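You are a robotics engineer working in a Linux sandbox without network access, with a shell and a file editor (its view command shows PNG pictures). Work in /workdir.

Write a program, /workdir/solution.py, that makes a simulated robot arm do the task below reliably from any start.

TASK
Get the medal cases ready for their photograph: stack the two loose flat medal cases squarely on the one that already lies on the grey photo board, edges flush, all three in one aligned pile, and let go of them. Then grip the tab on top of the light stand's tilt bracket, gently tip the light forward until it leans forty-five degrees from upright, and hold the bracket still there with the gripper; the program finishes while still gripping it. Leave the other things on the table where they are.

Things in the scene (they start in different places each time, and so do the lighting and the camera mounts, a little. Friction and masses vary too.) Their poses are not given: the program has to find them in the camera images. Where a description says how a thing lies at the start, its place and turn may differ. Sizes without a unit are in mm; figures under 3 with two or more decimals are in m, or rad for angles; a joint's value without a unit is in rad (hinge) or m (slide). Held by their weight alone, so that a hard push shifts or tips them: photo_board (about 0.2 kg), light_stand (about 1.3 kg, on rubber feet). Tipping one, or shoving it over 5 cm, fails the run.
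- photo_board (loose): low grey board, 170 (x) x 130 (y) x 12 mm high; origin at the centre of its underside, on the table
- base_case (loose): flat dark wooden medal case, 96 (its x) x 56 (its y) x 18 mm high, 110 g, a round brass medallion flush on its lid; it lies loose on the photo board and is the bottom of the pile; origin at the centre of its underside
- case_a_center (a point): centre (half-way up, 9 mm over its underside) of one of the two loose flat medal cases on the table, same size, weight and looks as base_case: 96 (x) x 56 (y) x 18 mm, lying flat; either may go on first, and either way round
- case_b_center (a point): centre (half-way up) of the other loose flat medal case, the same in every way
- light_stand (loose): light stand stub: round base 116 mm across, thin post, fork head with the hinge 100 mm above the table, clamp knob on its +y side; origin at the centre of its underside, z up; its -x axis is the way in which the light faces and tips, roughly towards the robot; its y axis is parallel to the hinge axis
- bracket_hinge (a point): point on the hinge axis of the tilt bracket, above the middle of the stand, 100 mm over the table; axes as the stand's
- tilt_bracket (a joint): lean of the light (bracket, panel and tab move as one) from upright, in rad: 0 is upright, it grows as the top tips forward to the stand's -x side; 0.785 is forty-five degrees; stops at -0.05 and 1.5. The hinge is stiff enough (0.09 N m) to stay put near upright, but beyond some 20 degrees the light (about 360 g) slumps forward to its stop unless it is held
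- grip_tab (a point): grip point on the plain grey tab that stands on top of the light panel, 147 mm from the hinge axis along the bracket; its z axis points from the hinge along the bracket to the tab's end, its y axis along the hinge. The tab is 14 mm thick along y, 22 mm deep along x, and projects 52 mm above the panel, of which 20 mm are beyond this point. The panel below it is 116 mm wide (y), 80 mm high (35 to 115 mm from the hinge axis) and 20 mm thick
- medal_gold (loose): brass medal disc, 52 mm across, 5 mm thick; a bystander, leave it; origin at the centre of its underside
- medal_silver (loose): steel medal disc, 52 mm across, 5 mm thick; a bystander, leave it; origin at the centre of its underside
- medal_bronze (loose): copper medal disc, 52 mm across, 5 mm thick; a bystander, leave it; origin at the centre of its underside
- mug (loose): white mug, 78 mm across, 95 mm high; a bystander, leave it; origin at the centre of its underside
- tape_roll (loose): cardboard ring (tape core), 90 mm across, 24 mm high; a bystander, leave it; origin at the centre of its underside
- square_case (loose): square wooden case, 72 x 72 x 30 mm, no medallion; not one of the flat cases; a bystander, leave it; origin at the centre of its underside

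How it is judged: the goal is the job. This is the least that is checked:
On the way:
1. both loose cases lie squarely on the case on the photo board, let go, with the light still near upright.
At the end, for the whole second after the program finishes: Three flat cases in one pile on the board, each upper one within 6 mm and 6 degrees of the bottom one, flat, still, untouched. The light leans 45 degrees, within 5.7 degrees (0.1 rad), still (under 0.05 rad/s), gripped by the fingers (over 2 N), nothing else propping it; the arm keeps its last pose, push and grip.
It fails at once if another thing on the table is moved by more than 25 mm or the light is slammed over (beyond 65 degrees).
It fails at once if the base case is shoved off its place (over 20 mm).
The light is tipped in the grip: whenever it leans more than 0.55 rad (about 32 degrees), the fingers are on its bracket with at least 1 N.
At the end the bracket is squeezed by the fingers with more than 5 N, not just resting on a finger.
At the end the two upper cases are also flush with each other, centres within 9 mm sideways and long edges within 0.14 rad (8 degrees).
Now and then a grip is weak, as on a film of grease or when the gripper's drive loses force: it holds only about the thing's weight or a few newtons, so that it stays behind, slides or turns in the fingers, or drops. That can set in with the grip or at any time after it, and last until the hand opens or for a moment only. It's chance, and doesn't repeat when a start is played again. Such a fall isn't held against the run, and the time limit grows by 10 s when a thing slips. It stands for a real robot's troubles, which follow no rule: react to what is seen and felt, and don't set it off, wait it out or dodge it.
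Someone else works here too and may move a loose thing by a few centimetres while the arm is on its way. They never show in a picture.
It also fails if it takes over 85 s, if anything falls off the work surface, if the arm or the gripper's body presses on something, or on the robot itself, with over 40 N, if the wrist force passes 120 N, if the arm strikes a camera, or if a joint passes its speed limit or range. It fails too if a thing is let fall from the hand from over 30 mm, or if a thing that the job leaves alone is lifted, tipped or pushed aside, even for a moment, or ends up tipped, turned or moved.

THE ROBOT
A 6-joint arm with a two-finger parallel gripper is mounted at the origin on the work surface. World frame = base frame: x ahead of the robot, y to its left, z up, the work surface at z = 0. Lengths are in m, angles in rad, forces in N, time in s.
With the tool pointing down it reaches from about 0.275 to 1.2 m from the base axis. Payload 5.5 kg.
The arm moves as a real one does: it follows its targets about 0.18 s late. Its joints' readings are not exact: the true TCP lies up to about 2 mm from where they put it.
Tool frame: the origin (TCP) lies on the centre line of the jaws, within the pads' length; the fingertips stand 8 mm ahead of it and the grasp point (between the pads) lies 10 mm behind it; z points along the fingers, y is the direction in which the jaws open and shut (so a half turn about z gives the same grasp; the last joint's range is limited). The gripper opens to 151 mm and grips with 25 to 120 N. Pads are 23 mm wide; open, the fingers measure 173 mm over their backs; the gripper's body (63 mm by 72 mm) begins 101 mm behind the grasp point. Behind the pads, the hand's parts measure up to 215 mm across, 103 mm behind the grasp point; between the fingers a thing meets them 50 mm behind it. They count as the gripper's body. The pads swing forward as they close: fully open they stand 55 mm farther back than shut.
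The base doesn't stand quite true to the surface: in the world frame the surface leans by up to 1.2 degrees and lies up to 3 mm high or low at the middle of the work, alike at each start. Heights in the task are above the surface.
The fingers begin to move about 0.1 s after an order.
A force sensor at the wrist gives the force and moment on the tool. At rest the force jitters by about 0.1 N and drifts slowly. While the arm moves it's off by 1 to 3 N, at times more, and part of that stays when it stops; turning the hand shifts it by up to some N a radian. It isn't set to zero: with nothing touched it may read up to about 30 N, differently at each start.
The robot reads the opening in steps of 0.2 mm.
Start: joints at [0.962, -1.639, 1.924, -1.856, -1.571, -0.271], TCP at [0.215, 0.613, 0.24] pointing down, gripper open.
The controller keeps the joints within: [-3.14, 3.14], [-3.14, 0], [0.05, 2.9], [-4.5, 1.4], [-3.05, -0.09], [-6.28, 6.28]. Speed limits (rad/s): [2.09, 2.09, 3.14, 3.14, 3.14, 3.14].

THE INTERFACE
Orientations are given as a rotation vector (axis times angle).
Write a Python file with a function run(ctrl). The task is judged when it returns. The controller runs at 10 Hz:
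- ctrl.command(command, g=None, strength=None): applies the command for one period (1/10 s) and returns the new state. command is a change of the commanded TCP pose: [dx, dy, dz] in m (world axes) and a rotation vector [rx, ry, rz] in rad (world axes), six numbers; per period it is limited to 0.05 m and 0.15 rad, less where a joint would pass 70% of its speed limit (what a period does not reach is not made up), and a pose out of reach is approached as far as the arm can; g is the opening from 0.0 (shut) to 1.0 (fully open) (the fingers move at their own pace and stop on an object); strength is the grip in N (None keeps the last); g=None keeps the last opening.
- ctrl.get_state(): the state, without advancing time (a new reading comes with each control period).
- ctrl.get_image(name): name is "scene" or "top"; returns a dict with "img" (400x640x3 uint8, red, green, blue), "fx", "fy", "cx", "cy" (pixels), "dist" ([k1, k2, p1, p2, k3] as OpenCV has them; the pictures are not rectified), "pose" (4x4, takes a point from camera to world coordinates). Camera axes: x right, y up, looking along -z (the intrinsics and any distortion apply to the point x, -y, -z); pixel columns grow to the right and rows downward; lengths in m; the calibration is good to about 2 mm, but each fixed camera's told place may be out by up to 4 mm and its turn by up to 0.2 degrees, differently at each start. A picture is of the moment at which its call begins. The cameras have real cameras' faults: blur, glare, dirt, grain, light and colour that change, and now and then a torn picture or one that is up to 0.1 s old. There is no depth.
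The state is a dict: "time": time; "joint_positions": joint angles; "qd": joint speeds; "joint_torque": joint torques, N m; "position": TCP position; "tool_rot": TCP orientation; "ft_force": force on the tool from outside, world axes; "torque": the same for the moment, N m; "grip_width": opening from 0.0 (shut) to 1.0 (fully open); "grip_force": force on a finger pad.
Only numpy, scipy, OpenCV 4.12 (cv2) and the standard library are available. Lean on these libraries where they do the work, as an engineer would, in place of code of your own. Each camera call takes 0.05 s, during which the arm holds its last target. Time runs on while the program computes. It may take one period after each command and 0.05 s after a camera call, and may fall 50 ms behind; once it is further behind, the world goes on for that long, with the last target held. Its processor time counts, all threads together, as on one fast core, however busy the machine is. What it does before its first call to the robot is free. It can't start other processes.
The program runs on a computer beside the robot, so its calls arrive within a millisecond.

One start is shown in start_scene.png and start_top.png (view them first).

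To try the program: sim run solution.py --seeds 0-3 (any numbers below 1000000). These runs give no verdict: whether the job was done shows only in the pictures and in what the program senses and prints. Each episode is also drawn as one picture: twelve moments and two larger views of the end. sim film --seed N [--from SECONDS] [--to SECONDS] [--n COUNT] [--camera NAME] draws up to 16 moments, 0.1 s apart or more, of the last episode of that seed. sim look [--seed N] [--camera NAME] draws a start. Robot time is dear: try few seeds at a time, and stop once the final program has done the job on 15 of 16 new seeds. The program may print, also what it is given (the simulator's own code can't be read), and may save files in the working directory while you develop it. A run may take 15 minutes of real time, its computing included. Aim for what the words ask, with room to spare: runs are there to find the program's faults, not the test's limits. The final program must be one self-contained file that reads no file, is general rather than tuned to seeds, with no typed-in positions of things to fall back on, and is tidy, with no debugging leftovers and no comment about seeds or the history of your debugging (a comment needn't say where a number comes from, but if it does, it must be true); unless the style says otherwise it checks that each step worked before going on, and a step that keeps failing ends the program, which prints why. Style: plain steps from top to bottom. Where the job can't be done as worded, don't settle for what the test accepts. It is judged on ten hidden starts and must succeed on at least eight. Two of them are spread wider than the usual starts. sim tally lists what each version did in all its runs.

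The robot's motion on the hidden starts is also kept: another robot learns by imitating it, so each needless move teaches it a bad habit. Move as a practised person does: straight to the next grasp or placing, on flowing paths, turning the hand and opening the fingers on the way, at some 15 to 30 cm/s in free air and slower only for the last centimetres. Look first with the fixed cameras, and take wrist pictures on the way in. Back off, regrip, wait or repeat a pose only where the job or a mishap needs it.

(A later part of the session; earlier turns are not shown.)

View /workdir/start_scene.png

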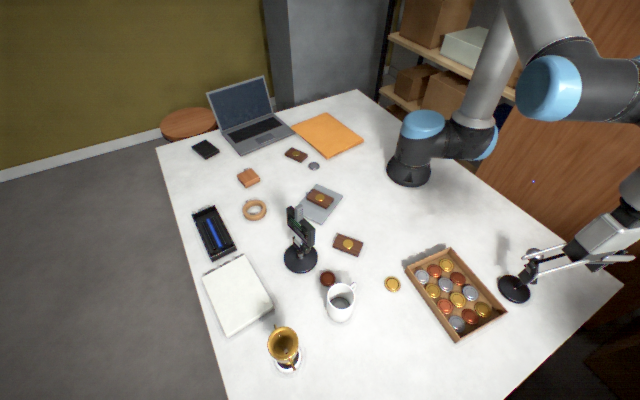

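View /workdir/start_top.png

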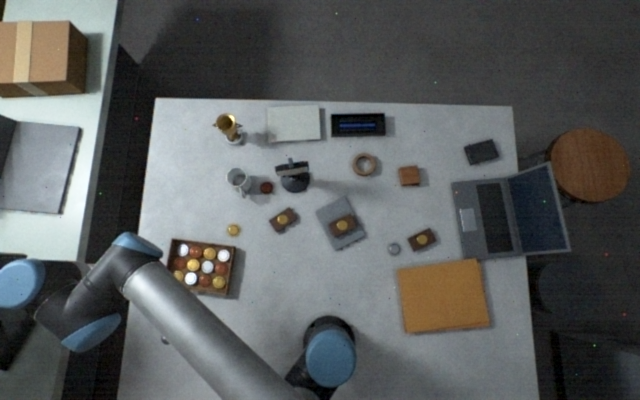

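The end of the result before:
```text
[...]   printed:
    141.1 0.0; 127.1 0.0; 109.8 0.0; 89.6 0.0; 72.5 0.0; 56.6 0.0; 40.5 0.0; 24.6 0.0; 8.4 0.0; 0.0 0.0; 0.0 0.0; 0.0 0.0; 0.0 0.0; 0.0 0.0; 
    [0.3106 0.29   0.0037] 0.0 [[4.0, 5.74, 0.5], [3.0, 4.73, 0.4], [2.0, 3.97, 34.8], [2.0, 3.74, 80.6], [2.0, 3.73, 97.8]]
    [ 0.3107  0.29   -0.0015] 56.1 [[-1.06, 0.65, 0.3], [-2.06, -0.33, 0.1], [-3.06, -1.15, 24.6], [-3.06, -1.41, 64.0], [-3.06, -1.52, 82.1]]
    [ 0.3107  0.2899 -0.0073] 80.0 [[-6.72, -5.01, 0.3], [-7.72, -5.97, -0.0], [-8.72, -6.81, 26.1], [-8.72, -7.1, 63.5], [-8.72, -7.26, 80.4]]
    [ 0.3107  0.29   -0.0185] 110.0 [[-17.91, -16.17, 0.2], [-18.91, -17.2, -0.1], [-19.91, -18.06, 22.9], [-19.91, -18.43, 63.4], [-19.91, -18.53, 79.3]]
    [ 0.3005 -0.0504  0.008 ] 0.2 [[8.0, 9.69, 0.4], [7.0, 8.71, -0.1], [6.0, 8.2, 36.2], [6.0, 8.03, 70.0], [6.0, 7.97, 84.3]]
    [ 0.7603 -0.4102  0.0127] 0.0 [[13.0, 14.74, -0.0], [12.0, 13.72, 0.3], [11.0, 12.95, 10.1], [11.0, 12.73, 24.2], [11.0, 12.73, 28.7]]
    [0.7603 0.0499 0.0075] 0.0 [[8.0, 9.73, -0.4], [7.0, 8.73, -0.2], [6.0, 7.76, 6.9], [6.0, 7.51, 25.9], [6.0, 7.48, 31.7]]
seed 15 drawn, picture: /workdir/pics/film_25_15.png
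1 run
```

```bash
cd /workdir; python3 - <<'E'
import pickle,cv2,numpy as np
L,ims=pickle.load(open('probe.pkl','rb'))
o=np.vstack([np.hstack([cv2.resize(i[1]['img'][60:330,400:640],None,fx=2.6,fy=2.6,interpolation=cv2.INTER_CUBIC) for i in ims]),np.hstack([cv2.resize(i[2]['img'][130:400,100:340],None,fx=2.6,fy=2.6,interpolation=cv2.INTER_CUBIC) for i in ims])])
cv2.imwrite('pics/a.png',o[...,::-1])
f=np.array([s['ft_force'] for t,s in L]);print((f-f[0])[15:75:2].round(1).tolist())
o=[]
for s in (0,2,4,8,12,15,16,19):
    d=pickle.load(open('data/s%02d.pkl'%s,'rb'))
    im=np.mean([c['img'] for c in d['scene']],0)
    g=cv2.GaussianBlur(im[170:290,230:360].mean(2),(0,0),5);v,u=np.unravel_index(g[:,15:].argmin(),g[:,15:].shape);v+=170;u+=245
    o.append(cv2.resize(np.clip(255*(im[v-70:v+25,u-30:u+30]/255)**.6,0,255).astype(np.uint8),None,fx=7,fy=7,interpolation=cv2.INTER_CUBIC))
cv2.imwrite('pics/b.png',np.vstack([np.hstack(o[:4]),np.hstack(o[4:])])[...,::-1])
E
```

View /workdir/pics/a.png

View /workdir/pics/b.png

View /workdir/pics/film_25_15.png

```text
[[0.1, -0.0, -0.2], [0.1, 0.5, -0.1], [-1.0, 0.2, 0.5], [-0.8, 0.6, 0.1], [-0.1, -0.3, 0.5], [-0.7, -0.1, 0.6], [-0.4, -0.4, -0.1], [-0.0, 0.4, 0.7], [-0.4, 0.9, 0.4], [-0.3, 0.2, 0.5], [-1.2, 0.8, -0.2], [-0.7, -0.8, -0.3], [-0.2, -1.1, 0.2], [-0.6, -0.2, 0.6], [0.2, -0.7, 1.5], [-0.2, -0.4, 1.3], [1.0, 0.4, 0.3], [0.2, 0.1, 0.8], [0.2, 0.0, -0.1], [0.4, -0.3, 0.7], [0.0, -0.8, -1.7], [-0.4, -0.1, -0.4], [-0.4, -0.0, 0.2], [-0.4, -0.1, 0.5], [0.1, -0.3, 0.3], [-0.0, -0.1, 0.4], [-0.3, 0.1, 0.2], [-0.3, -0.1, 0.8], [0.1, -0.5, 0.3], [-0.2, -0.3, 0.4]]
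```

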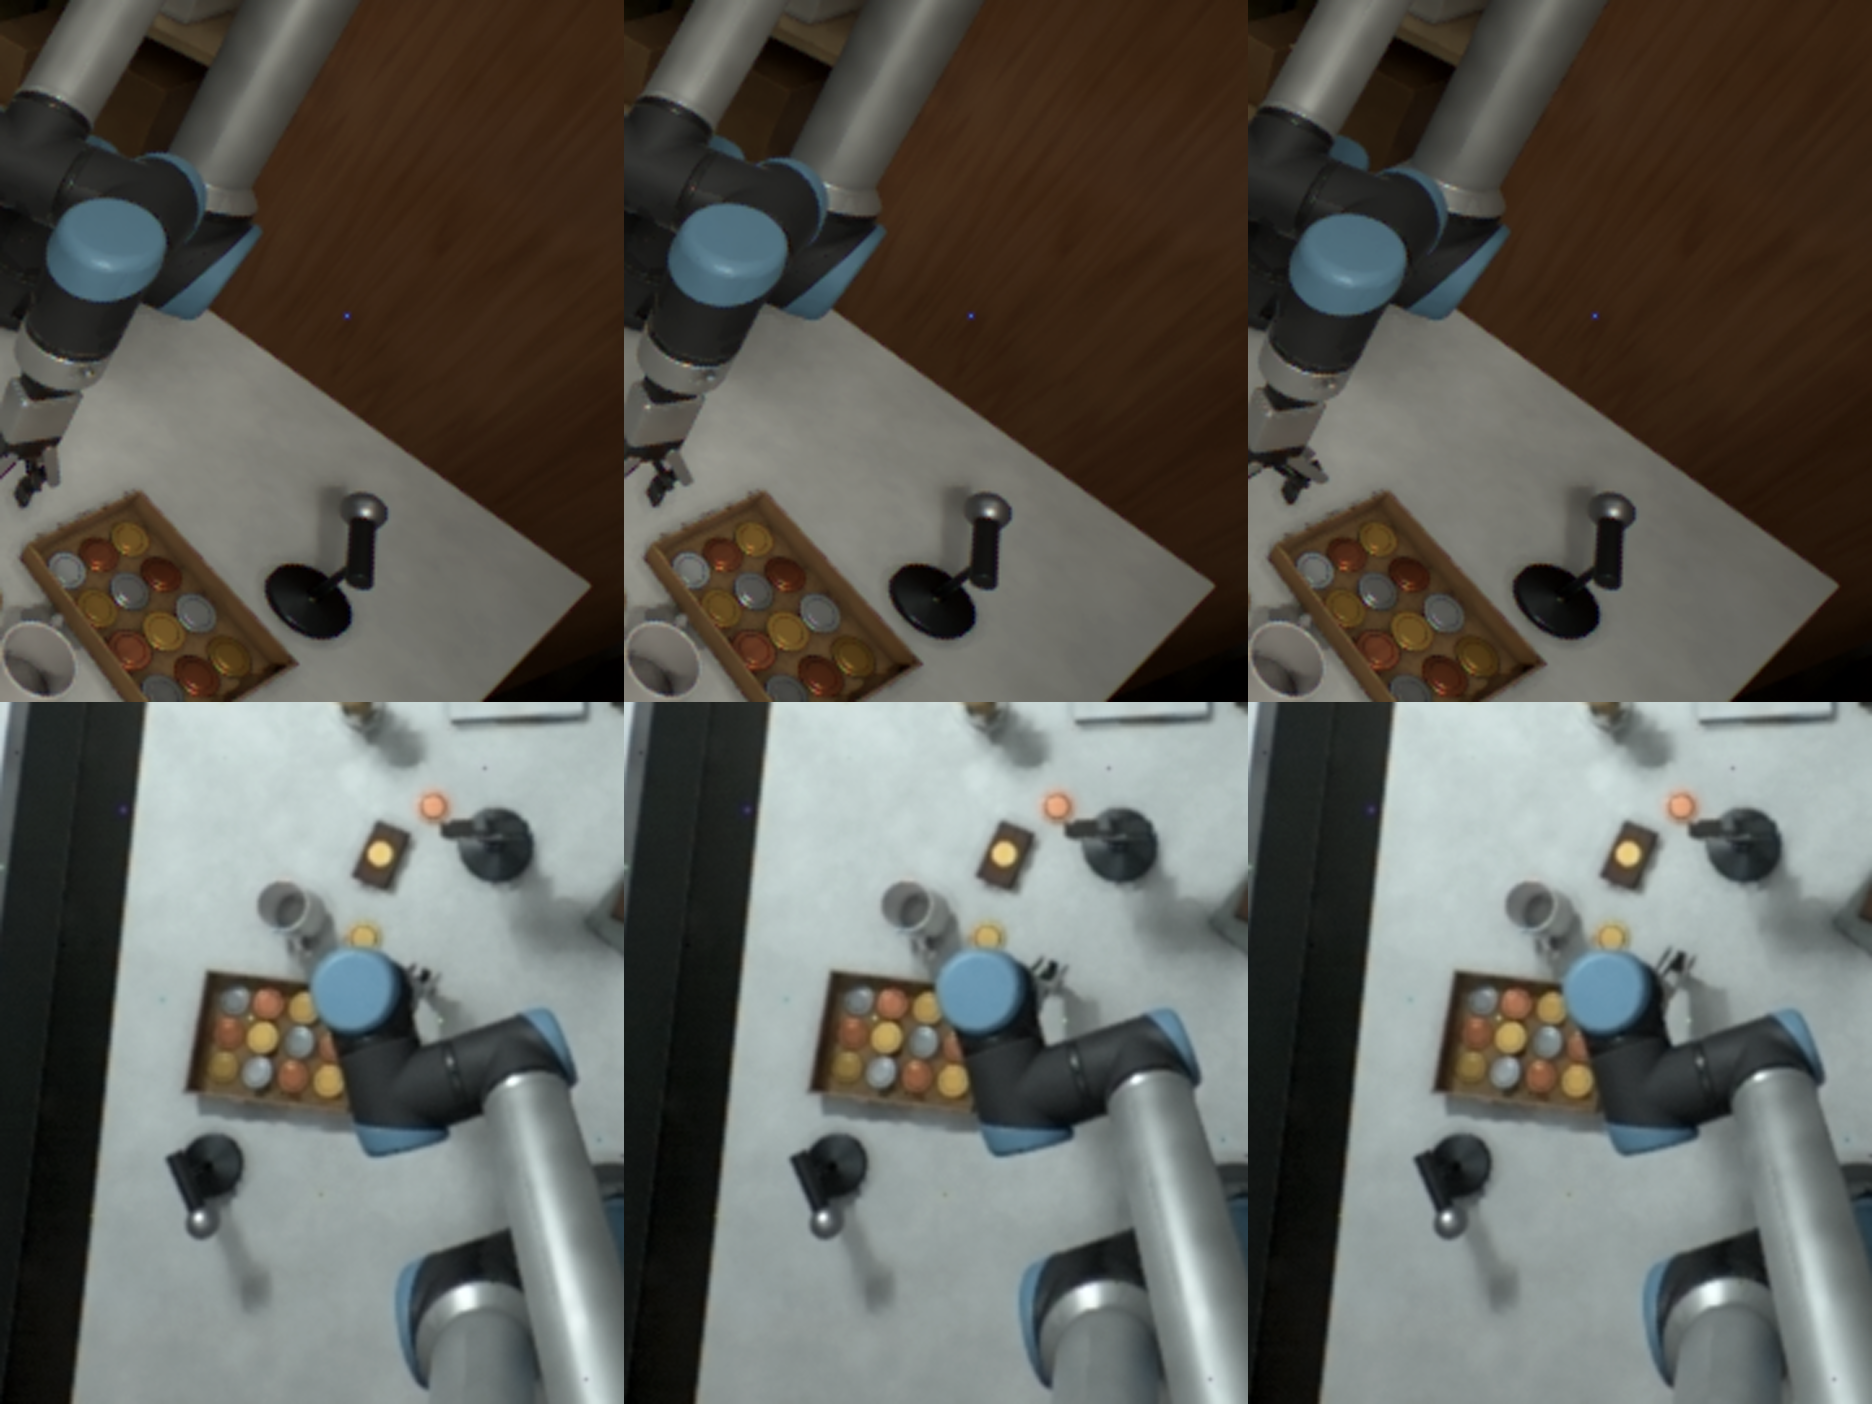

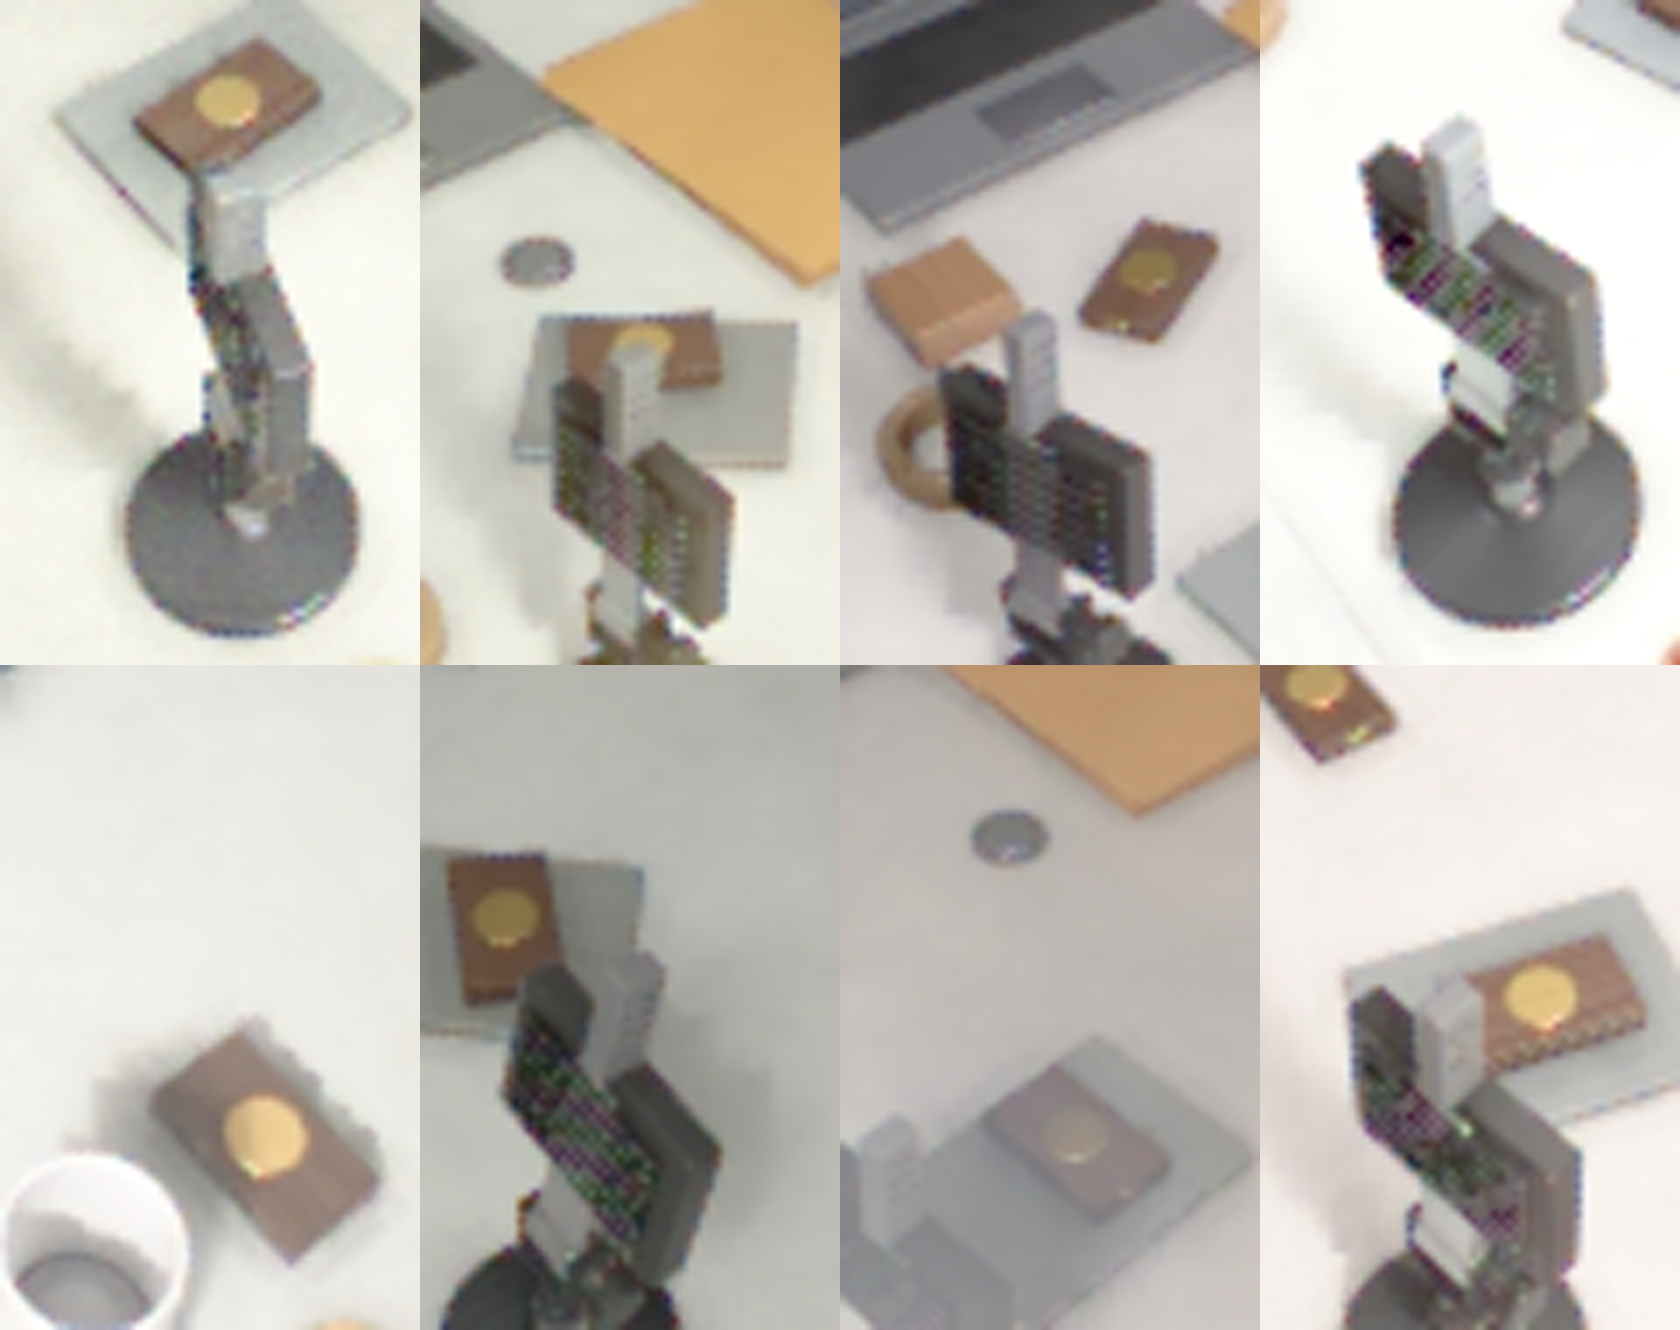

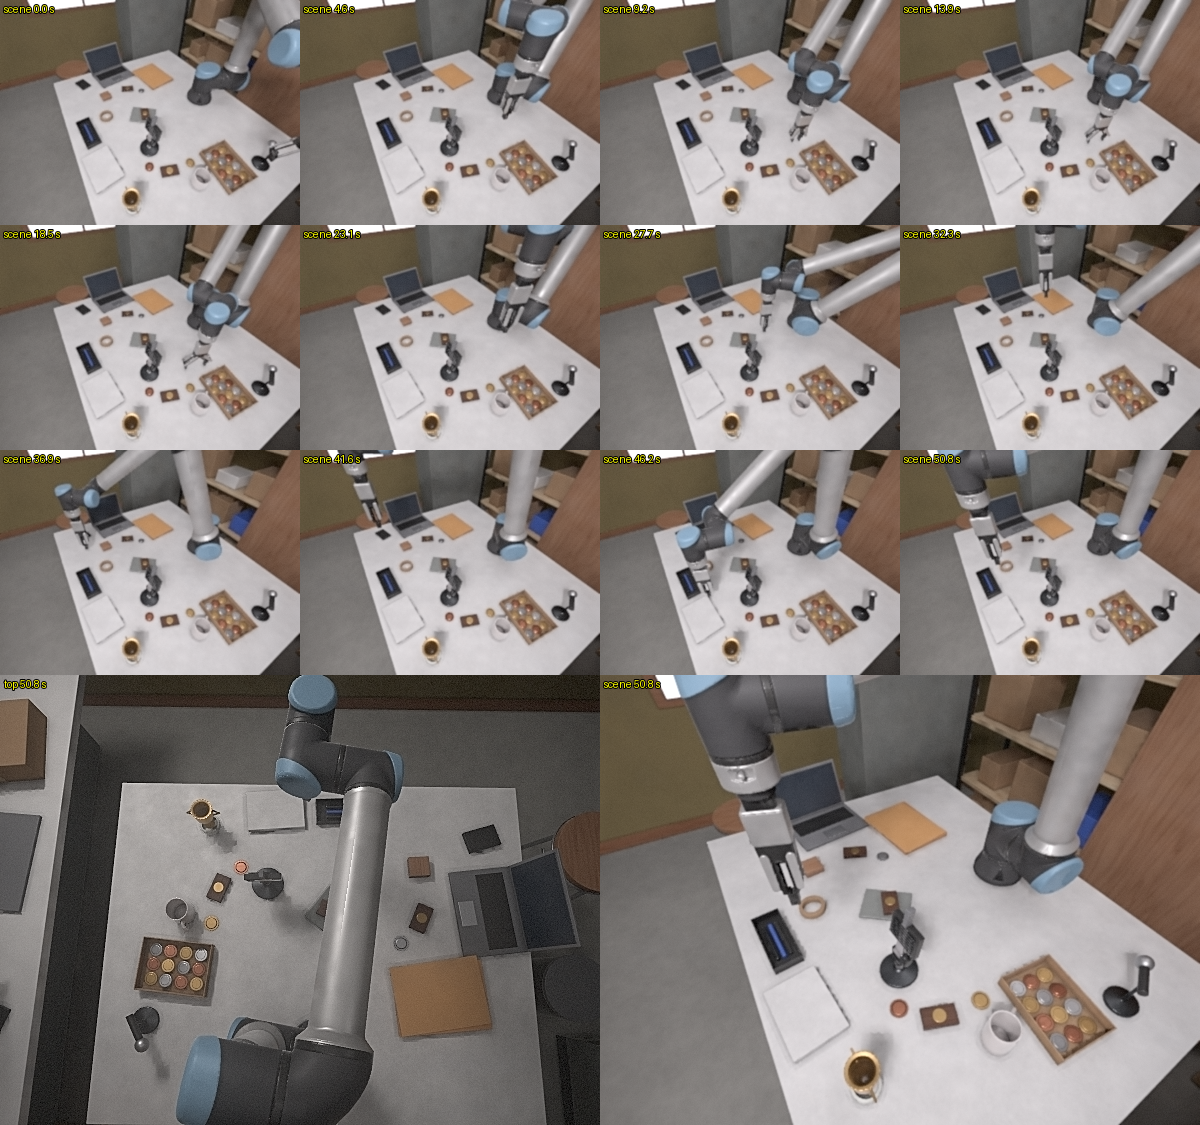

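```bash
cd /workdir; cat > vis.py <<'E'
import cv2
import numpy as np
from scipy.optimize import least_squares
from scipy.spatial.transform import Rotation as Rot
cv2.setNumThreads(1)
CASE = np.array([0.096, 0.056, 0.018])
BOARD_HEIGHT = 0.012
HINGE_HEIGHT = 0.100
G=dict(med=.020,base_h=.012,base_r=.058,px=0.,pt=.020,foot=.095,footh=.02,tabx=0.)
PL=[-0.0005,0.0014,-0.012]
UP=np.array([0,0,1.])
def table_z(x, y):
    return PL[0] + PL[1] * x + PL[2] * y
def on_table(x,y,h): return np.array([x,y,table_z(x,y)+h])
def rot_z(a):
    c,s=np.cos(a),np.sin(a); return np.array([[c,-s,0],[s,c,0],[0,0,1]])
def rot_y(a):
    c,s=np.cos(a),np.sin(a); return np.array([[c,0,s],[0,1,0],[-s,0,c]])
LEVEL=Rot.from_rotvec([PL[2],-PL[1],0]).as_matrix()
CORNERS=np.array([[x,y,z] for x in (-.5,.5) for y in (-.5,.5) for z in (0,1)])
A=np.linspace(0,2*np.pi,32,endpoint=False)
CIRCLE=np.c_[np.cos(A),np.sin(A),0*A]
def box(size,z,x=0): return CORNERS*size+[x,0,z]
def cylinder(r,z0,z1): return np.vstack([CIRCLE*r+UP*z0,CIRCLE*r+UP*z1])
DARK,BRIGHT,COVER=1,-1,0
def case_shape(p):
    x,y,yaw,h=p
    R,o=LEVEL@rot_z(yaw),on_table(x,y,h)
    return [(box(CASE,-CASE[2])@R.T+o,DARK),(CIRCLE*G['med']@R.T+o,BRIGHT)]
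def disc_shape(p):
    return [(cylinder(G['base_r'],0,G['base_h'])@LEVEL.T+on_table(p[0],p[1],0),DARK)]
def stand_shape(p):
    x,y,yaw,lean=p
    R=LEVEL@rot_z(yaw);o=on_table(x,y,0);B=R@rot_y(-lean);h=o+R[:,2]*HINGE_HEIGHT
    return disc_shape(p)+[(box([.03,.06,.07],.07)@R.T+o,COVER),(box([G['pt'],.116,.08],.035,G['px'])@B.T+h,DARK),(box([.022,.014,.052],.115,G['tabx'])@B.T+h,DARK)]
def foot_shape(p):
    return [(cylinder(p[0],0,G['footh']),DARK),(cylinder(.08,.07,.25),COVER),(box([.5,.5,.1],0,-.25)@rot_z(p[1]).T,COVER)]
class View:
    def __init__(s,shots,fix=np.zeros(6)):
        s.shot=shots[0]
        s.img=np.median([t['img'] for t in shots],0).astype(np.float32)
        s.grey=cv2.GaussianBlur(s.img@np.float32([.4,.45,.15]),(0,0),.6)
        g=np.dstack([cv2.Sobel(s.grey,cv2.CV_32F,1,0),cv2.Sobel(s.grey,cv2.CV_32F,0,1)])/8
        s.grad=g/(np.linalg.norm(g,axis=2,keepdims=True)+3)
        s.correct(fix)
    def correct(s,fix):
        T=s.shot['pose']; s.eye=T[:3,3]+fix[:3]; s.axes=Rot.from_rotvec(fix[3:]).as_matrix()@T[:3,:3]*[1,-1,-1]
    def project(s,P):
        c=s.shot;p=(P-s.eye)@s.axes;u=p[...,:2]/p[...,2:];r=(u*u).sum(-1,keepdims=True);k=c['dist']
        return u*(1+r*(k[0]+r*(k[1]+r*k[4])))*[c['fx'],c['fy']]+[c['cx'],c['cy']]
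def outline(view,shape):
    hulls=[];rows=[];first=0
    N=sum(len(v) for v,_ in shape)
    for v,kind in shape:
        uv=view.project(v);i=cv2.convexHull(uv.astype(np.float32),returnPoints=False).ravel();j=np.roll(i,-1)
        d=uv[j]-uv[i];L=np.linalg.norm(d,axis=1)+1e-9;n=np.c_[d[:,1],-d[:,0]]/L[:,None]
        hulls.append((uv[i],n,kind))
        if kind:
            cum=np.r_[0,np.cumsum(L)];t=np.arange(.5,cum[-1],1.2);e=np.searchsorted(cum,t)-1;f=(t-cum[e])/L[e]
            W=np.zeros((len(t),N));W[np.arange(len(t)),first+i[e]]=1-f;W[np.arange(len(t)),first+j[e]]=f
            ok=(np.minimum(f,1-f)*L[e]>1)|(len(v)>8)
            rows.append((W[ok],n[e][ok]*kind,len(hulls)-1))
        first+=len(v)
    V=np.vstack([v for v,_ in shape]);Ws=[];ns=[];ids=[]
    for W,n,k in rows:
        uv=view.project(W@V);ok=np.ones(len(W),bool)
        for m,(a,b,kind) in enumerate(hulls):
            if m!=k and BRIGHT not in (kind,hulls[k][2]): ok&=(uv@b.T-(a*b).sum(1)).max(1)>1
        Ws.append(W[ok]);ns.append(n[ok]);ids.append(np.full(ok.sum(),k))
    W=np.vstack(Ws);return W,view.project(W@V),np.vstack(ns),np.concatenate(ids)
def verts(shape): return np.vstack([v for v,_ in shape])
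def sample(img,uv): return cv2.remap(img,uv.astype(np.float32),None,cv2.INTER_CUBIC,borderMode=cv2.BORDER_REPLICATE)
def score_map(view,shape_of,p,h,dx,dy):
    """edge agreement for the shape shifted over a world grid"""
    _,uv,n,_=outline(view,shape_of(p))
    c=view.project(on_table(p[0],p[1],h))
    X,Y=np.meshgrid(p[0]+dx,p[1]+dy,indexing='ij')
    at=view.project(np.dstack([X,Y,table_z(X,Y)+h]))-c
    lo=np.floor(uv.min(0)).astype(int);size=np.ceil(uv.max(0)).astype(int)-lo+2
    T=np.zeros((size[1],size[0],2),np.float32);k=np.round(uv-lo).astype(int);np.add.at(T,(k[:,1],k[:,0]),n/len(n))
    a=np.floor(at.min((0,1))).astype(int)-2;b=np.ceil(at.max((0,1))).astype(int)+3
    ctr=lo+a;sz=b-a+size
    roi=cv2.warpAffine(view.grad,np.float32([[1,0,-ctr[0]],[0,1,-ctr[1]]]),tuple(int(x) for x in sz),flags=cv2.INTER_NEAREST)
    return sample(cv2.matchTemplate(roi,T,cv2.TM_CCORR),at-a)
def search(views,shape_of,guesses,h,reach,step=.003):
    d=np.arange(-reach,reach+1e-9,step);out=[]
    for p in guesses:
        m=np.mean([score_map(v,shape_of,p,h,d,d) for v in views],0)
        i,j=np.unravel_index(m.argmax(),m.shape);q=np.array(p,float);q[:2]+=d[i],d[j];out.append((m[i,j],q))
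    return max(out,key=lambda t:t[0])
def edges(view,shape,reach):
    W,uv,n,ids=outline(view,shape)
    t=np.arange(-reach-.5,reach+.6,.25)
    prof=sample(view.grey,uv[:,None]+t[None,:,None]*n[:,None])
    g=prof[:,4:]-prof[:,:-4];t=t[2:-2]
    k=g.argmax(1);kk=np.clip(k,1,len(t)-2);r=np.arange(len(k))
    a,b,c=g[r,kk-1],g[r,kk],g[r,kk+1]
    off=t[kk]+.125*(a-c)/np.minimum(a-2*b+c,-1e-6)
    ok=(k==kk)&(b>max(2,.2*np.median(b)))
    w=np.sqrt(np.clip(b/np.percentile(b,70),0,1))
    return W[ok],(uv+off[:,None]*n)[ok],n[ok],w[ok],ids[ok],len(ok)
def misfit(view,V,e): return ((view.project(e[0]@V)-e[1])*e[2]).sum(1)
def fit(views,shape_of,p,sig):
    p=np.array(p,float);sig=np.array(sig);p0=p.copy()
    for reach in (2.5,1.5):
        E=[edges(v,shape_of(p),reach) for v in views]
        def f(z):
            V=verts(shape_of(p0+z*sig))
            return np.concatenate([misfit(v,V,e)*e[3] for v,e in zip(views,E)]+[.3*z])
        p=p0+least_squares(f,(p-p0)/np.maximum(sig,1e-9),loss='cauchy',f_scale=.4,max_nfev=6).x*sig
    V=verts(shape_of(p))
    return p,sum((abs(misfit(v,V,e))<.8).sum() for v,e in zip(views,E))/sum(e[5] for e in E)
def draw(view,shapes,c,half=35,k=6,down=0):
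    c=np.round(view.project(c)).astype(int)+[0,down]
    im=cv2.getRectSubPix(view.img,(2*half+1,2*half+1),tuple(map(float,c)));im=np.clip(im*235/np.percentile(im,97),0,255).astype(np.uint8)
    im=cv2.resize(im,None,fx=k,fy=k,interpolation=cv2.INTER_CUBIC)
    for sh in shapes:
        for u in outline(view,sh)[1]: cv2.circle(im,tuple(np.round((u-c+half+.5)*k-.5).astype(int).tolist()),1,(0,255,0),-1)
    return im
E
cat > t1.py <<'E'
from vis import *
import pickle,time
np.set_printoptions(precision=4,suppress=True,linewidth=200)
res={};pics=[]
for s in range(20):
    d=pickle.load(open('data/s%02d.pkl'%s,'rb'));t0=time.process_time()
    top,sc=View(d['top']),View(d['scene'])
    cand=[]
    for x in (.38,.66):
        for y in (-.42,-.14,.14,.42):
            dd=np.arange(-.15,.151,.003);yaws=np.radians(np.arange(0,180,12))
            m=np.array([score_map(top,case_shape,[x,y,a,.024],.024,dd,dd) for a in yaws]);b=m.max(0)
            for i,j in zip(*np.where((b==cv2.dilate(b,np.ones((15,15))))&(b>.25))): cand.append((b[i,j],[x+dd[i],y+dd[j],yaws[m[:,i,j].argmax()],.024]))
    cand.sort(key=lambda t:-t[0]);keep=[]
    for sco,p in cand:
        if all(np.hypot(p[0]-q[0],p[1]-q[1])>.05 for _,q in keep): keep.append((sco,p))
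    t1=time.process_time()
    cases=[fit([top,sc],case_shape,p,[.01,.01,.2,.01]) for _,p in keep[:3]]
    t2=time.process_time()
    c=[search([top,sc],disc_shape,[[x,y]],0,.12) for x in (.48,.70) for y in (-.22,0,.22)]
    sco,p=max(c,key=lambda t:t[0])
    sc2,p=search([top,sc],stand_shape,[[*p,a,l] for a in np.arange(-1,1.01,.125) for l in (0,.1,.2)],0,.009)
    st,q=fit([top,sc],stand_shape,p,[.01,.01,.2,.1])
    print(s,np.array([k[0] for k in keep[:5]]).round(2),[(round(c[0][3]*1e3,1),round(c[1],2)) for c in cases],round(sco,2),round(sc2,2),st,round(q,2),'t',round(t1-t0,2),round(t2-t1,2),round(time.process_time()-t2,2))
    res[s]=([c[0] for c in cases],st)
    pics.append(np.hstack([draw(top,[stand_shape(st)],on_table(*st[:2],.1),38,4),draw(sc,[stand_shape(st)],on_table(*st[:2],.12),38,4)]))
pickle.dump(res,open('res.pkl','wb'))
cv2.imwrite('pics/a.png',np.vstack([np.hstack(pics[i:i+3]) for i in range(0,18,3)])[...,::-1])
E
OMP_NUM_THREADS=1 python3 t1.py | sed 's/np.float64//g'
```

View /workdir/pics/a.png

```text
0 [0.86 0.84 0.78 0.59 0.56] [((20.0), (0.86)), ((27.1), (0.79)), ((33.1), (0.76))] 0.72 0.5 [ 0.6849 -0.134  -0.2843  0.2167] 0.4 t 0.43 0.03 0.19
1 [0.86 0.84 0.67 0.6  0.57] [((24.2), (0.65)), ((14.7), (0.7)), ((32.7), (0.56))] 0.77 0.56 [ 0.597  -0.2184 -0.5685  0.1592] 0.34 t 0.49 0.02 0.2
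2 [0.87 0.86 0.66 0.59 0.56] [((19.4), (0.55)), ((10.6), (0.77)), ((22.8), (0.57))] 0.77 0.74 [0.5455 0.0164 0.1939 0.1084] 0.54 t 0.53 0.03 0.19
3 [0.86 0.85 0.72 0.56 0.54] [((14.2), (0.78)), ((12.8), (0.86)), ((24.7), (0.85))] 0.71 0.88 [0.6552 0.1739 0.1285 0.2468] 0.76 t 0.44 0.03 0.21
4 [0.85 0.82 0.6  0.54 0.51] [((25.3), (0.82)), ((23.7), (0.78)), ((34.7), (0.77))] 0.82 0.87 [ 0.669  -0.0335  0.4522  0.2061] 0.77 t 0.45 0.03 0.19
5 [0.86 0.85 0.68 0.66 0.61] [((22.8), (0.79)), ((19.6), (0.89)), ((30.6), (0.42))] 0.72 0.57 [ 0.665  -0.2497  0.0304  0.162 ] 0.35 t 0.44 0.03 0.24
6 [0.84 0.83 0.7  0.62 0.56] [((13.4), (0.88)), ((12.2), (0.88)), ((24.9), (0.76))] 0.74 0.81 [ 0.6162  0.1116 -0.175   0.0697] 0.81 t 0.45 0.03 0.18
7 [0.83 0.83 0.75 0.6  0.54] [((21.8), (0.62)), ((21.4), (0.74)), ((28.4), (0.64))] 0.8 0.85 [ 0.5942  0.0599 -0.4985  0.025 ] 0.74 t 0.42 0.03 0.17
8 [0.83 0.82 0.67 0.52 0.52] [((11.7), (0.91)), ((12.1), (0.91)), ((24.1), (0.89))] 0.69 0.6 [ 0.4155 -0.1277 -0.6047  0.1517] 0.35 t 0.42 0.03 0.17
9 [0.9  0.9  0.77 0.64 0.63] [((13.0), (0.73)), ((16.5), (0.71)), ((25.8), (0.65))] 0.74 0.87 [ 0.6608  0.0155 -0.6399  0.2269] 0.62 t 0.43 0.03 0.18
10 [0.9  0.88 0.71 0.56 0.56] [((14.2), (0.98)), ((14.0), (0.96)), ((26.5), (0.84))] 0.82 0.88 [ 0.6652  0.0489 -0.379   0.2032] 0.88 t 0.42 0.02 0.18
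11 [0.84 0.82 0.71 0.56 0.55] [((14.8), (0.9)), ((13.4), (0.79)), ((27.9), (0.84))] 0.81 0.84 [0.625  0.0399 0.4051 0.0794] 0.79 t 0.41 0.03 0.17
12 [0.86 0.84 0.74 0.62 0.62] [((18.1), (0.92)), ((17.6), (0.82)), ((30.7), (0.91))] 0.79 0.89 [0.6435 0.1101 0.4975 0.2117] 0.73 t 0.41 0.03 0.18
13 [0.83 0.82 0.6  0.57 0.55] [((25.8), (0.78)), ((24.7), (0.74)), ((38.3), (0.75))] 0.71 0.79 [0.6082 0.2194 0.1487 0.1511] 0.62 t 0.41 0.03 0.18
14 [0.89 0.86 0.67 0.61 0.58] [((11.8), (0.97)), ((12.6), (0.89)), ((25.9), (0.82))] 0.72 0.88 [0.6511 0.176  0.3914 0.2129] 0.79 t 0.4 0.02 0.18
15 [0.9  0.87 0.74 0.58 0.58] [((17.5), (0.87)), ((14.4), (0.88)), ((28.4), (0.84))] 0.83 0.84 [ 0.5598  0.1825 -0.0275  0.224 ] 0.84 t 0.51 0.05 0.24
16 [0.89 0.89 0.59 0.59 0.56] [((1.8), (0.94)), ((18.2), (0.61)), ((11.4), (0.33))] 0.58 0.51 [ 0.4933  0.2733 -0.9378 -0.0142] 0.27 t 0.52 0.02 0.22
17 [0.88 0.86 0.73 0.6  0.58] [((32.5), (0.71)), ((13.8), (0.73)), ((23.4), (0.56))] 0.83 0.8 [ 0.558  -0.0385 -0.429   0.1106] 0.61 t 0.47 0.03 0.18
18 [0.9  0.88 0.65 0.64 0.61] [((14.8), (0.97)), ((14.3), (0.95)), ((28.2), (0.77))] 0.69 0.84 [0.6542 0.1394 0.0048 0.1767] 0.84 t 0.49 0.03 0.19
19 [0.84 0.79 0.61 0.57 0.56] [((23.8), (0.78)), ((22.9), (0.72)), ((34.0), (0.73))] 0.7 0.54 [ 0.6827 -0.0982 -0.6179  0.2049] 0.32 t 0.43 0.03 0.18
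```

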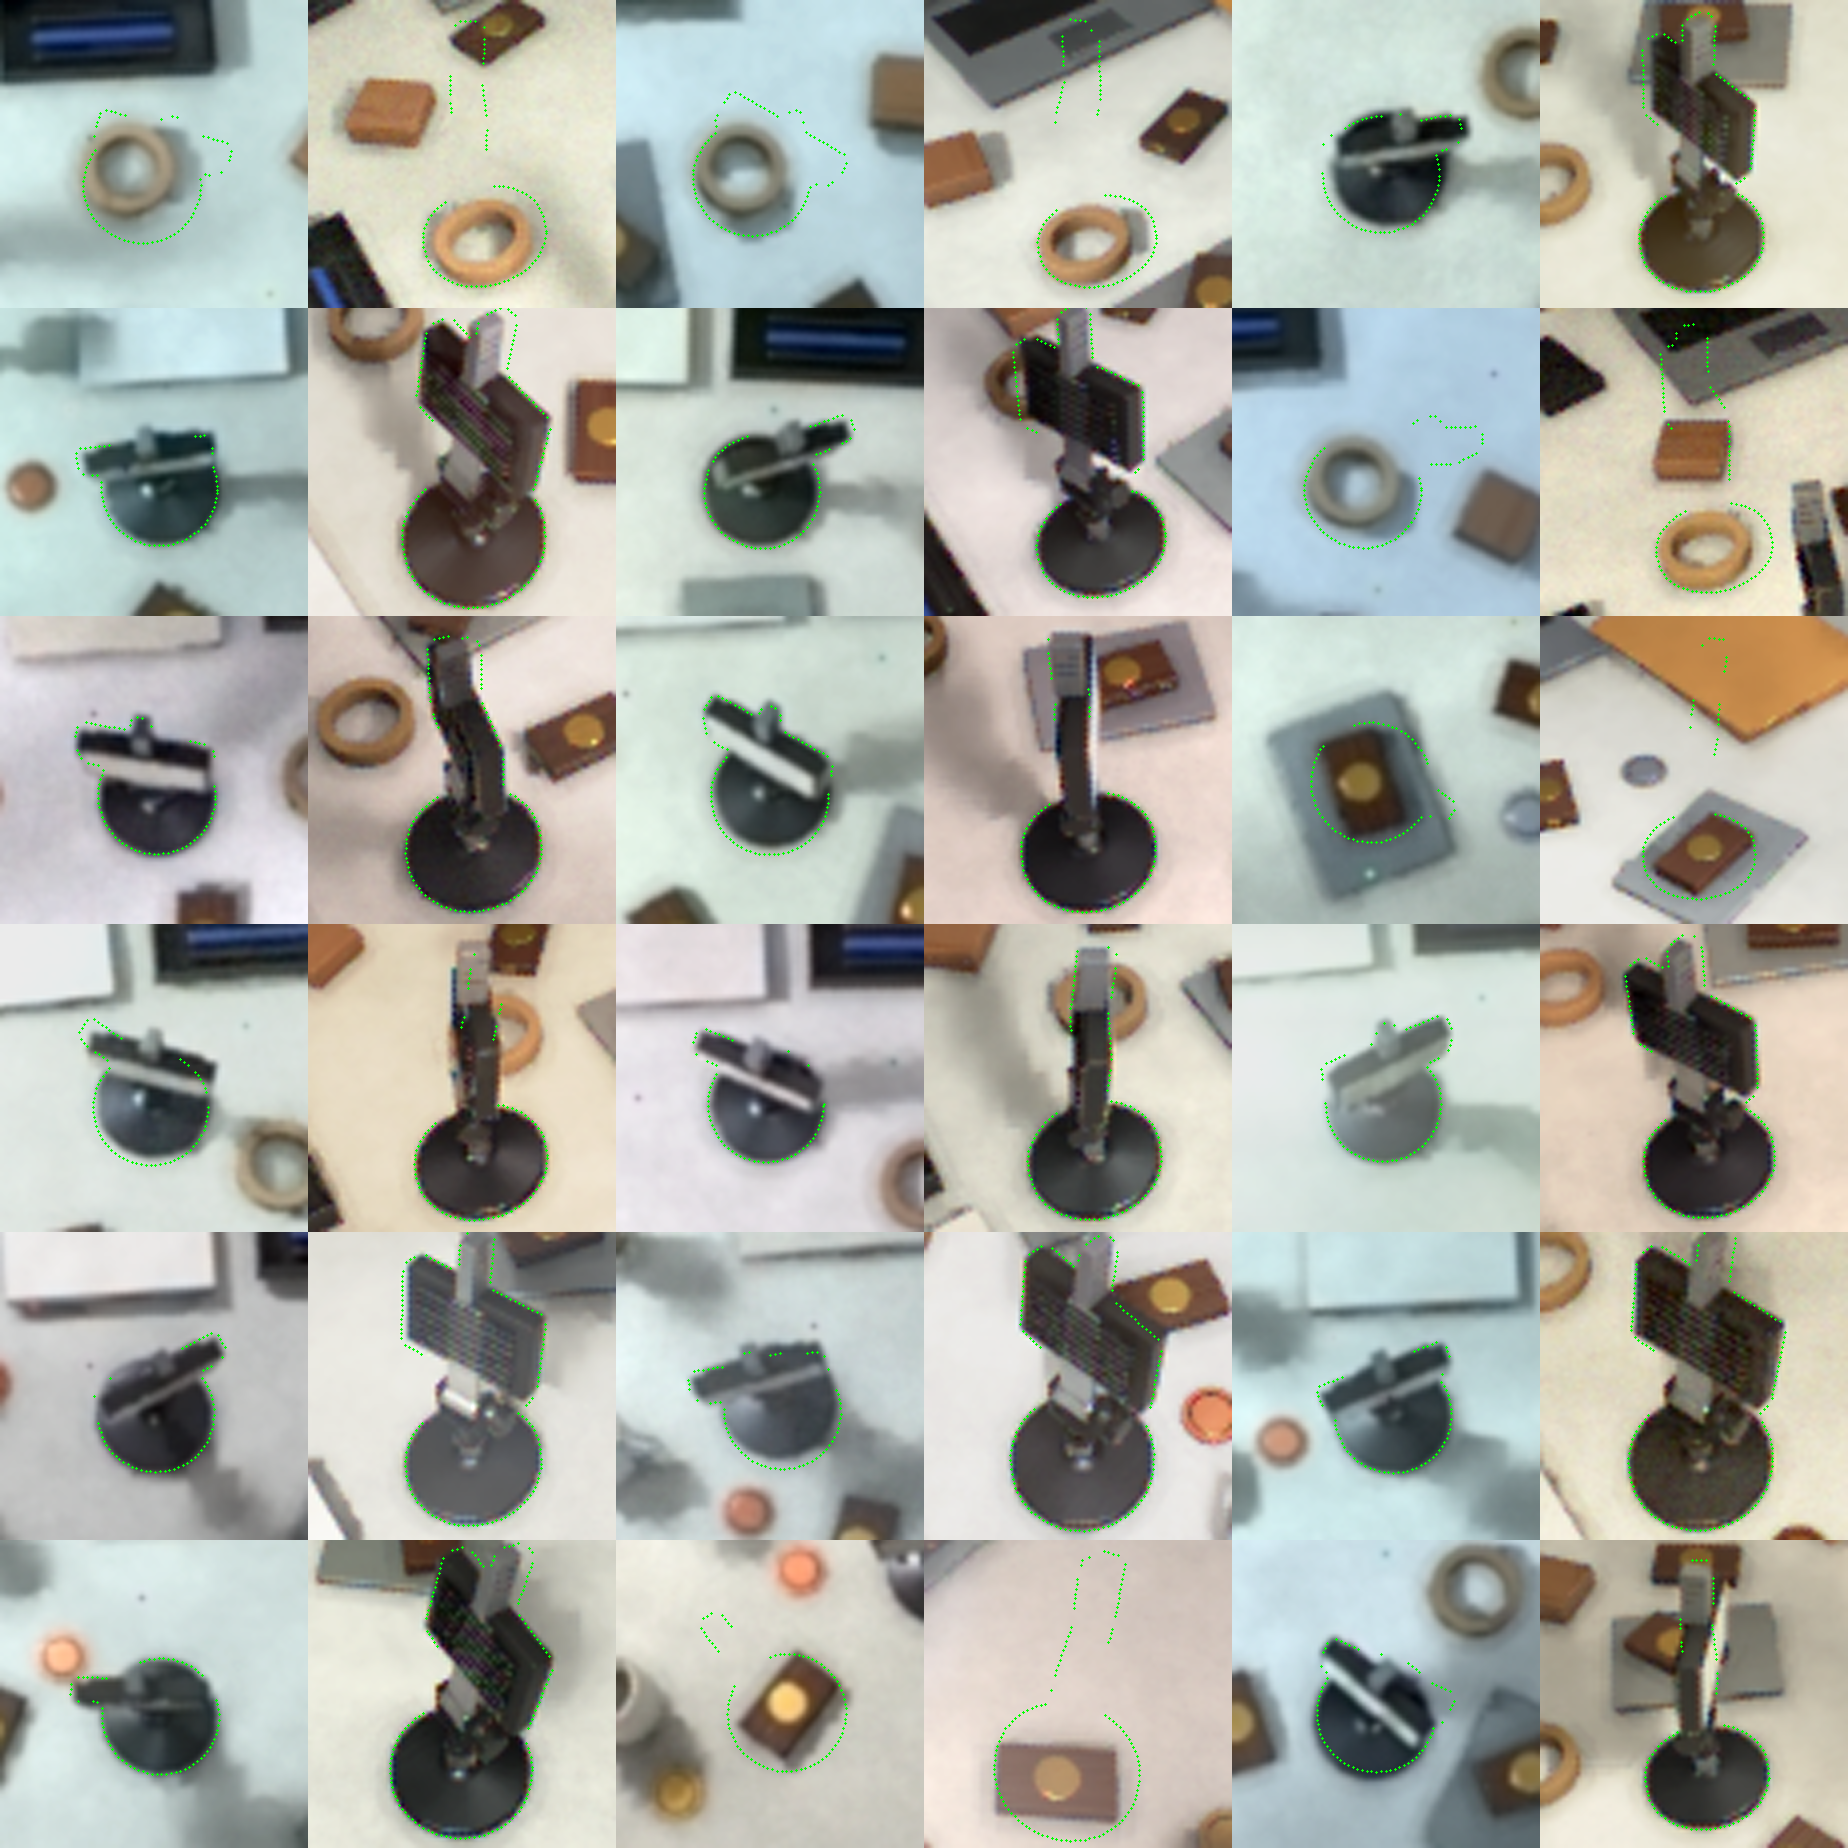

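```bash
cd /workdir; sed -i 's|s.grad=g/(np.linalg.norm(g,axis=2,keepdims=True)+3)|s.grad=g/(cv2.dilate(np.linalg.norm(g,axis=2),np.ones((5,5)))[...,None]+2)|' vis.py; cat > t2.py <<'E'
from vis import *
import pickle
pics=[]
for s in (0,2,5,9,11,16):
    d=pickle.load(open('data/s%02d.pkl'%s,'rb'))
    vs=View(d['top']),View(d['scene'])
    pics.append(np.hstack([draw(v,[[(cylinder(.095,0,.01),DARK)]] if s>4 else [],np.array([0,0,.05]),38,6) for v in vs]))
cv2.imwrite('pics/a.png',np.vstack([np.hstack(pics[i:i+2]) for i in range(0,6,2)])[...,::-1])
E
python3 t2.py
```

View /workdir/pics/a.png

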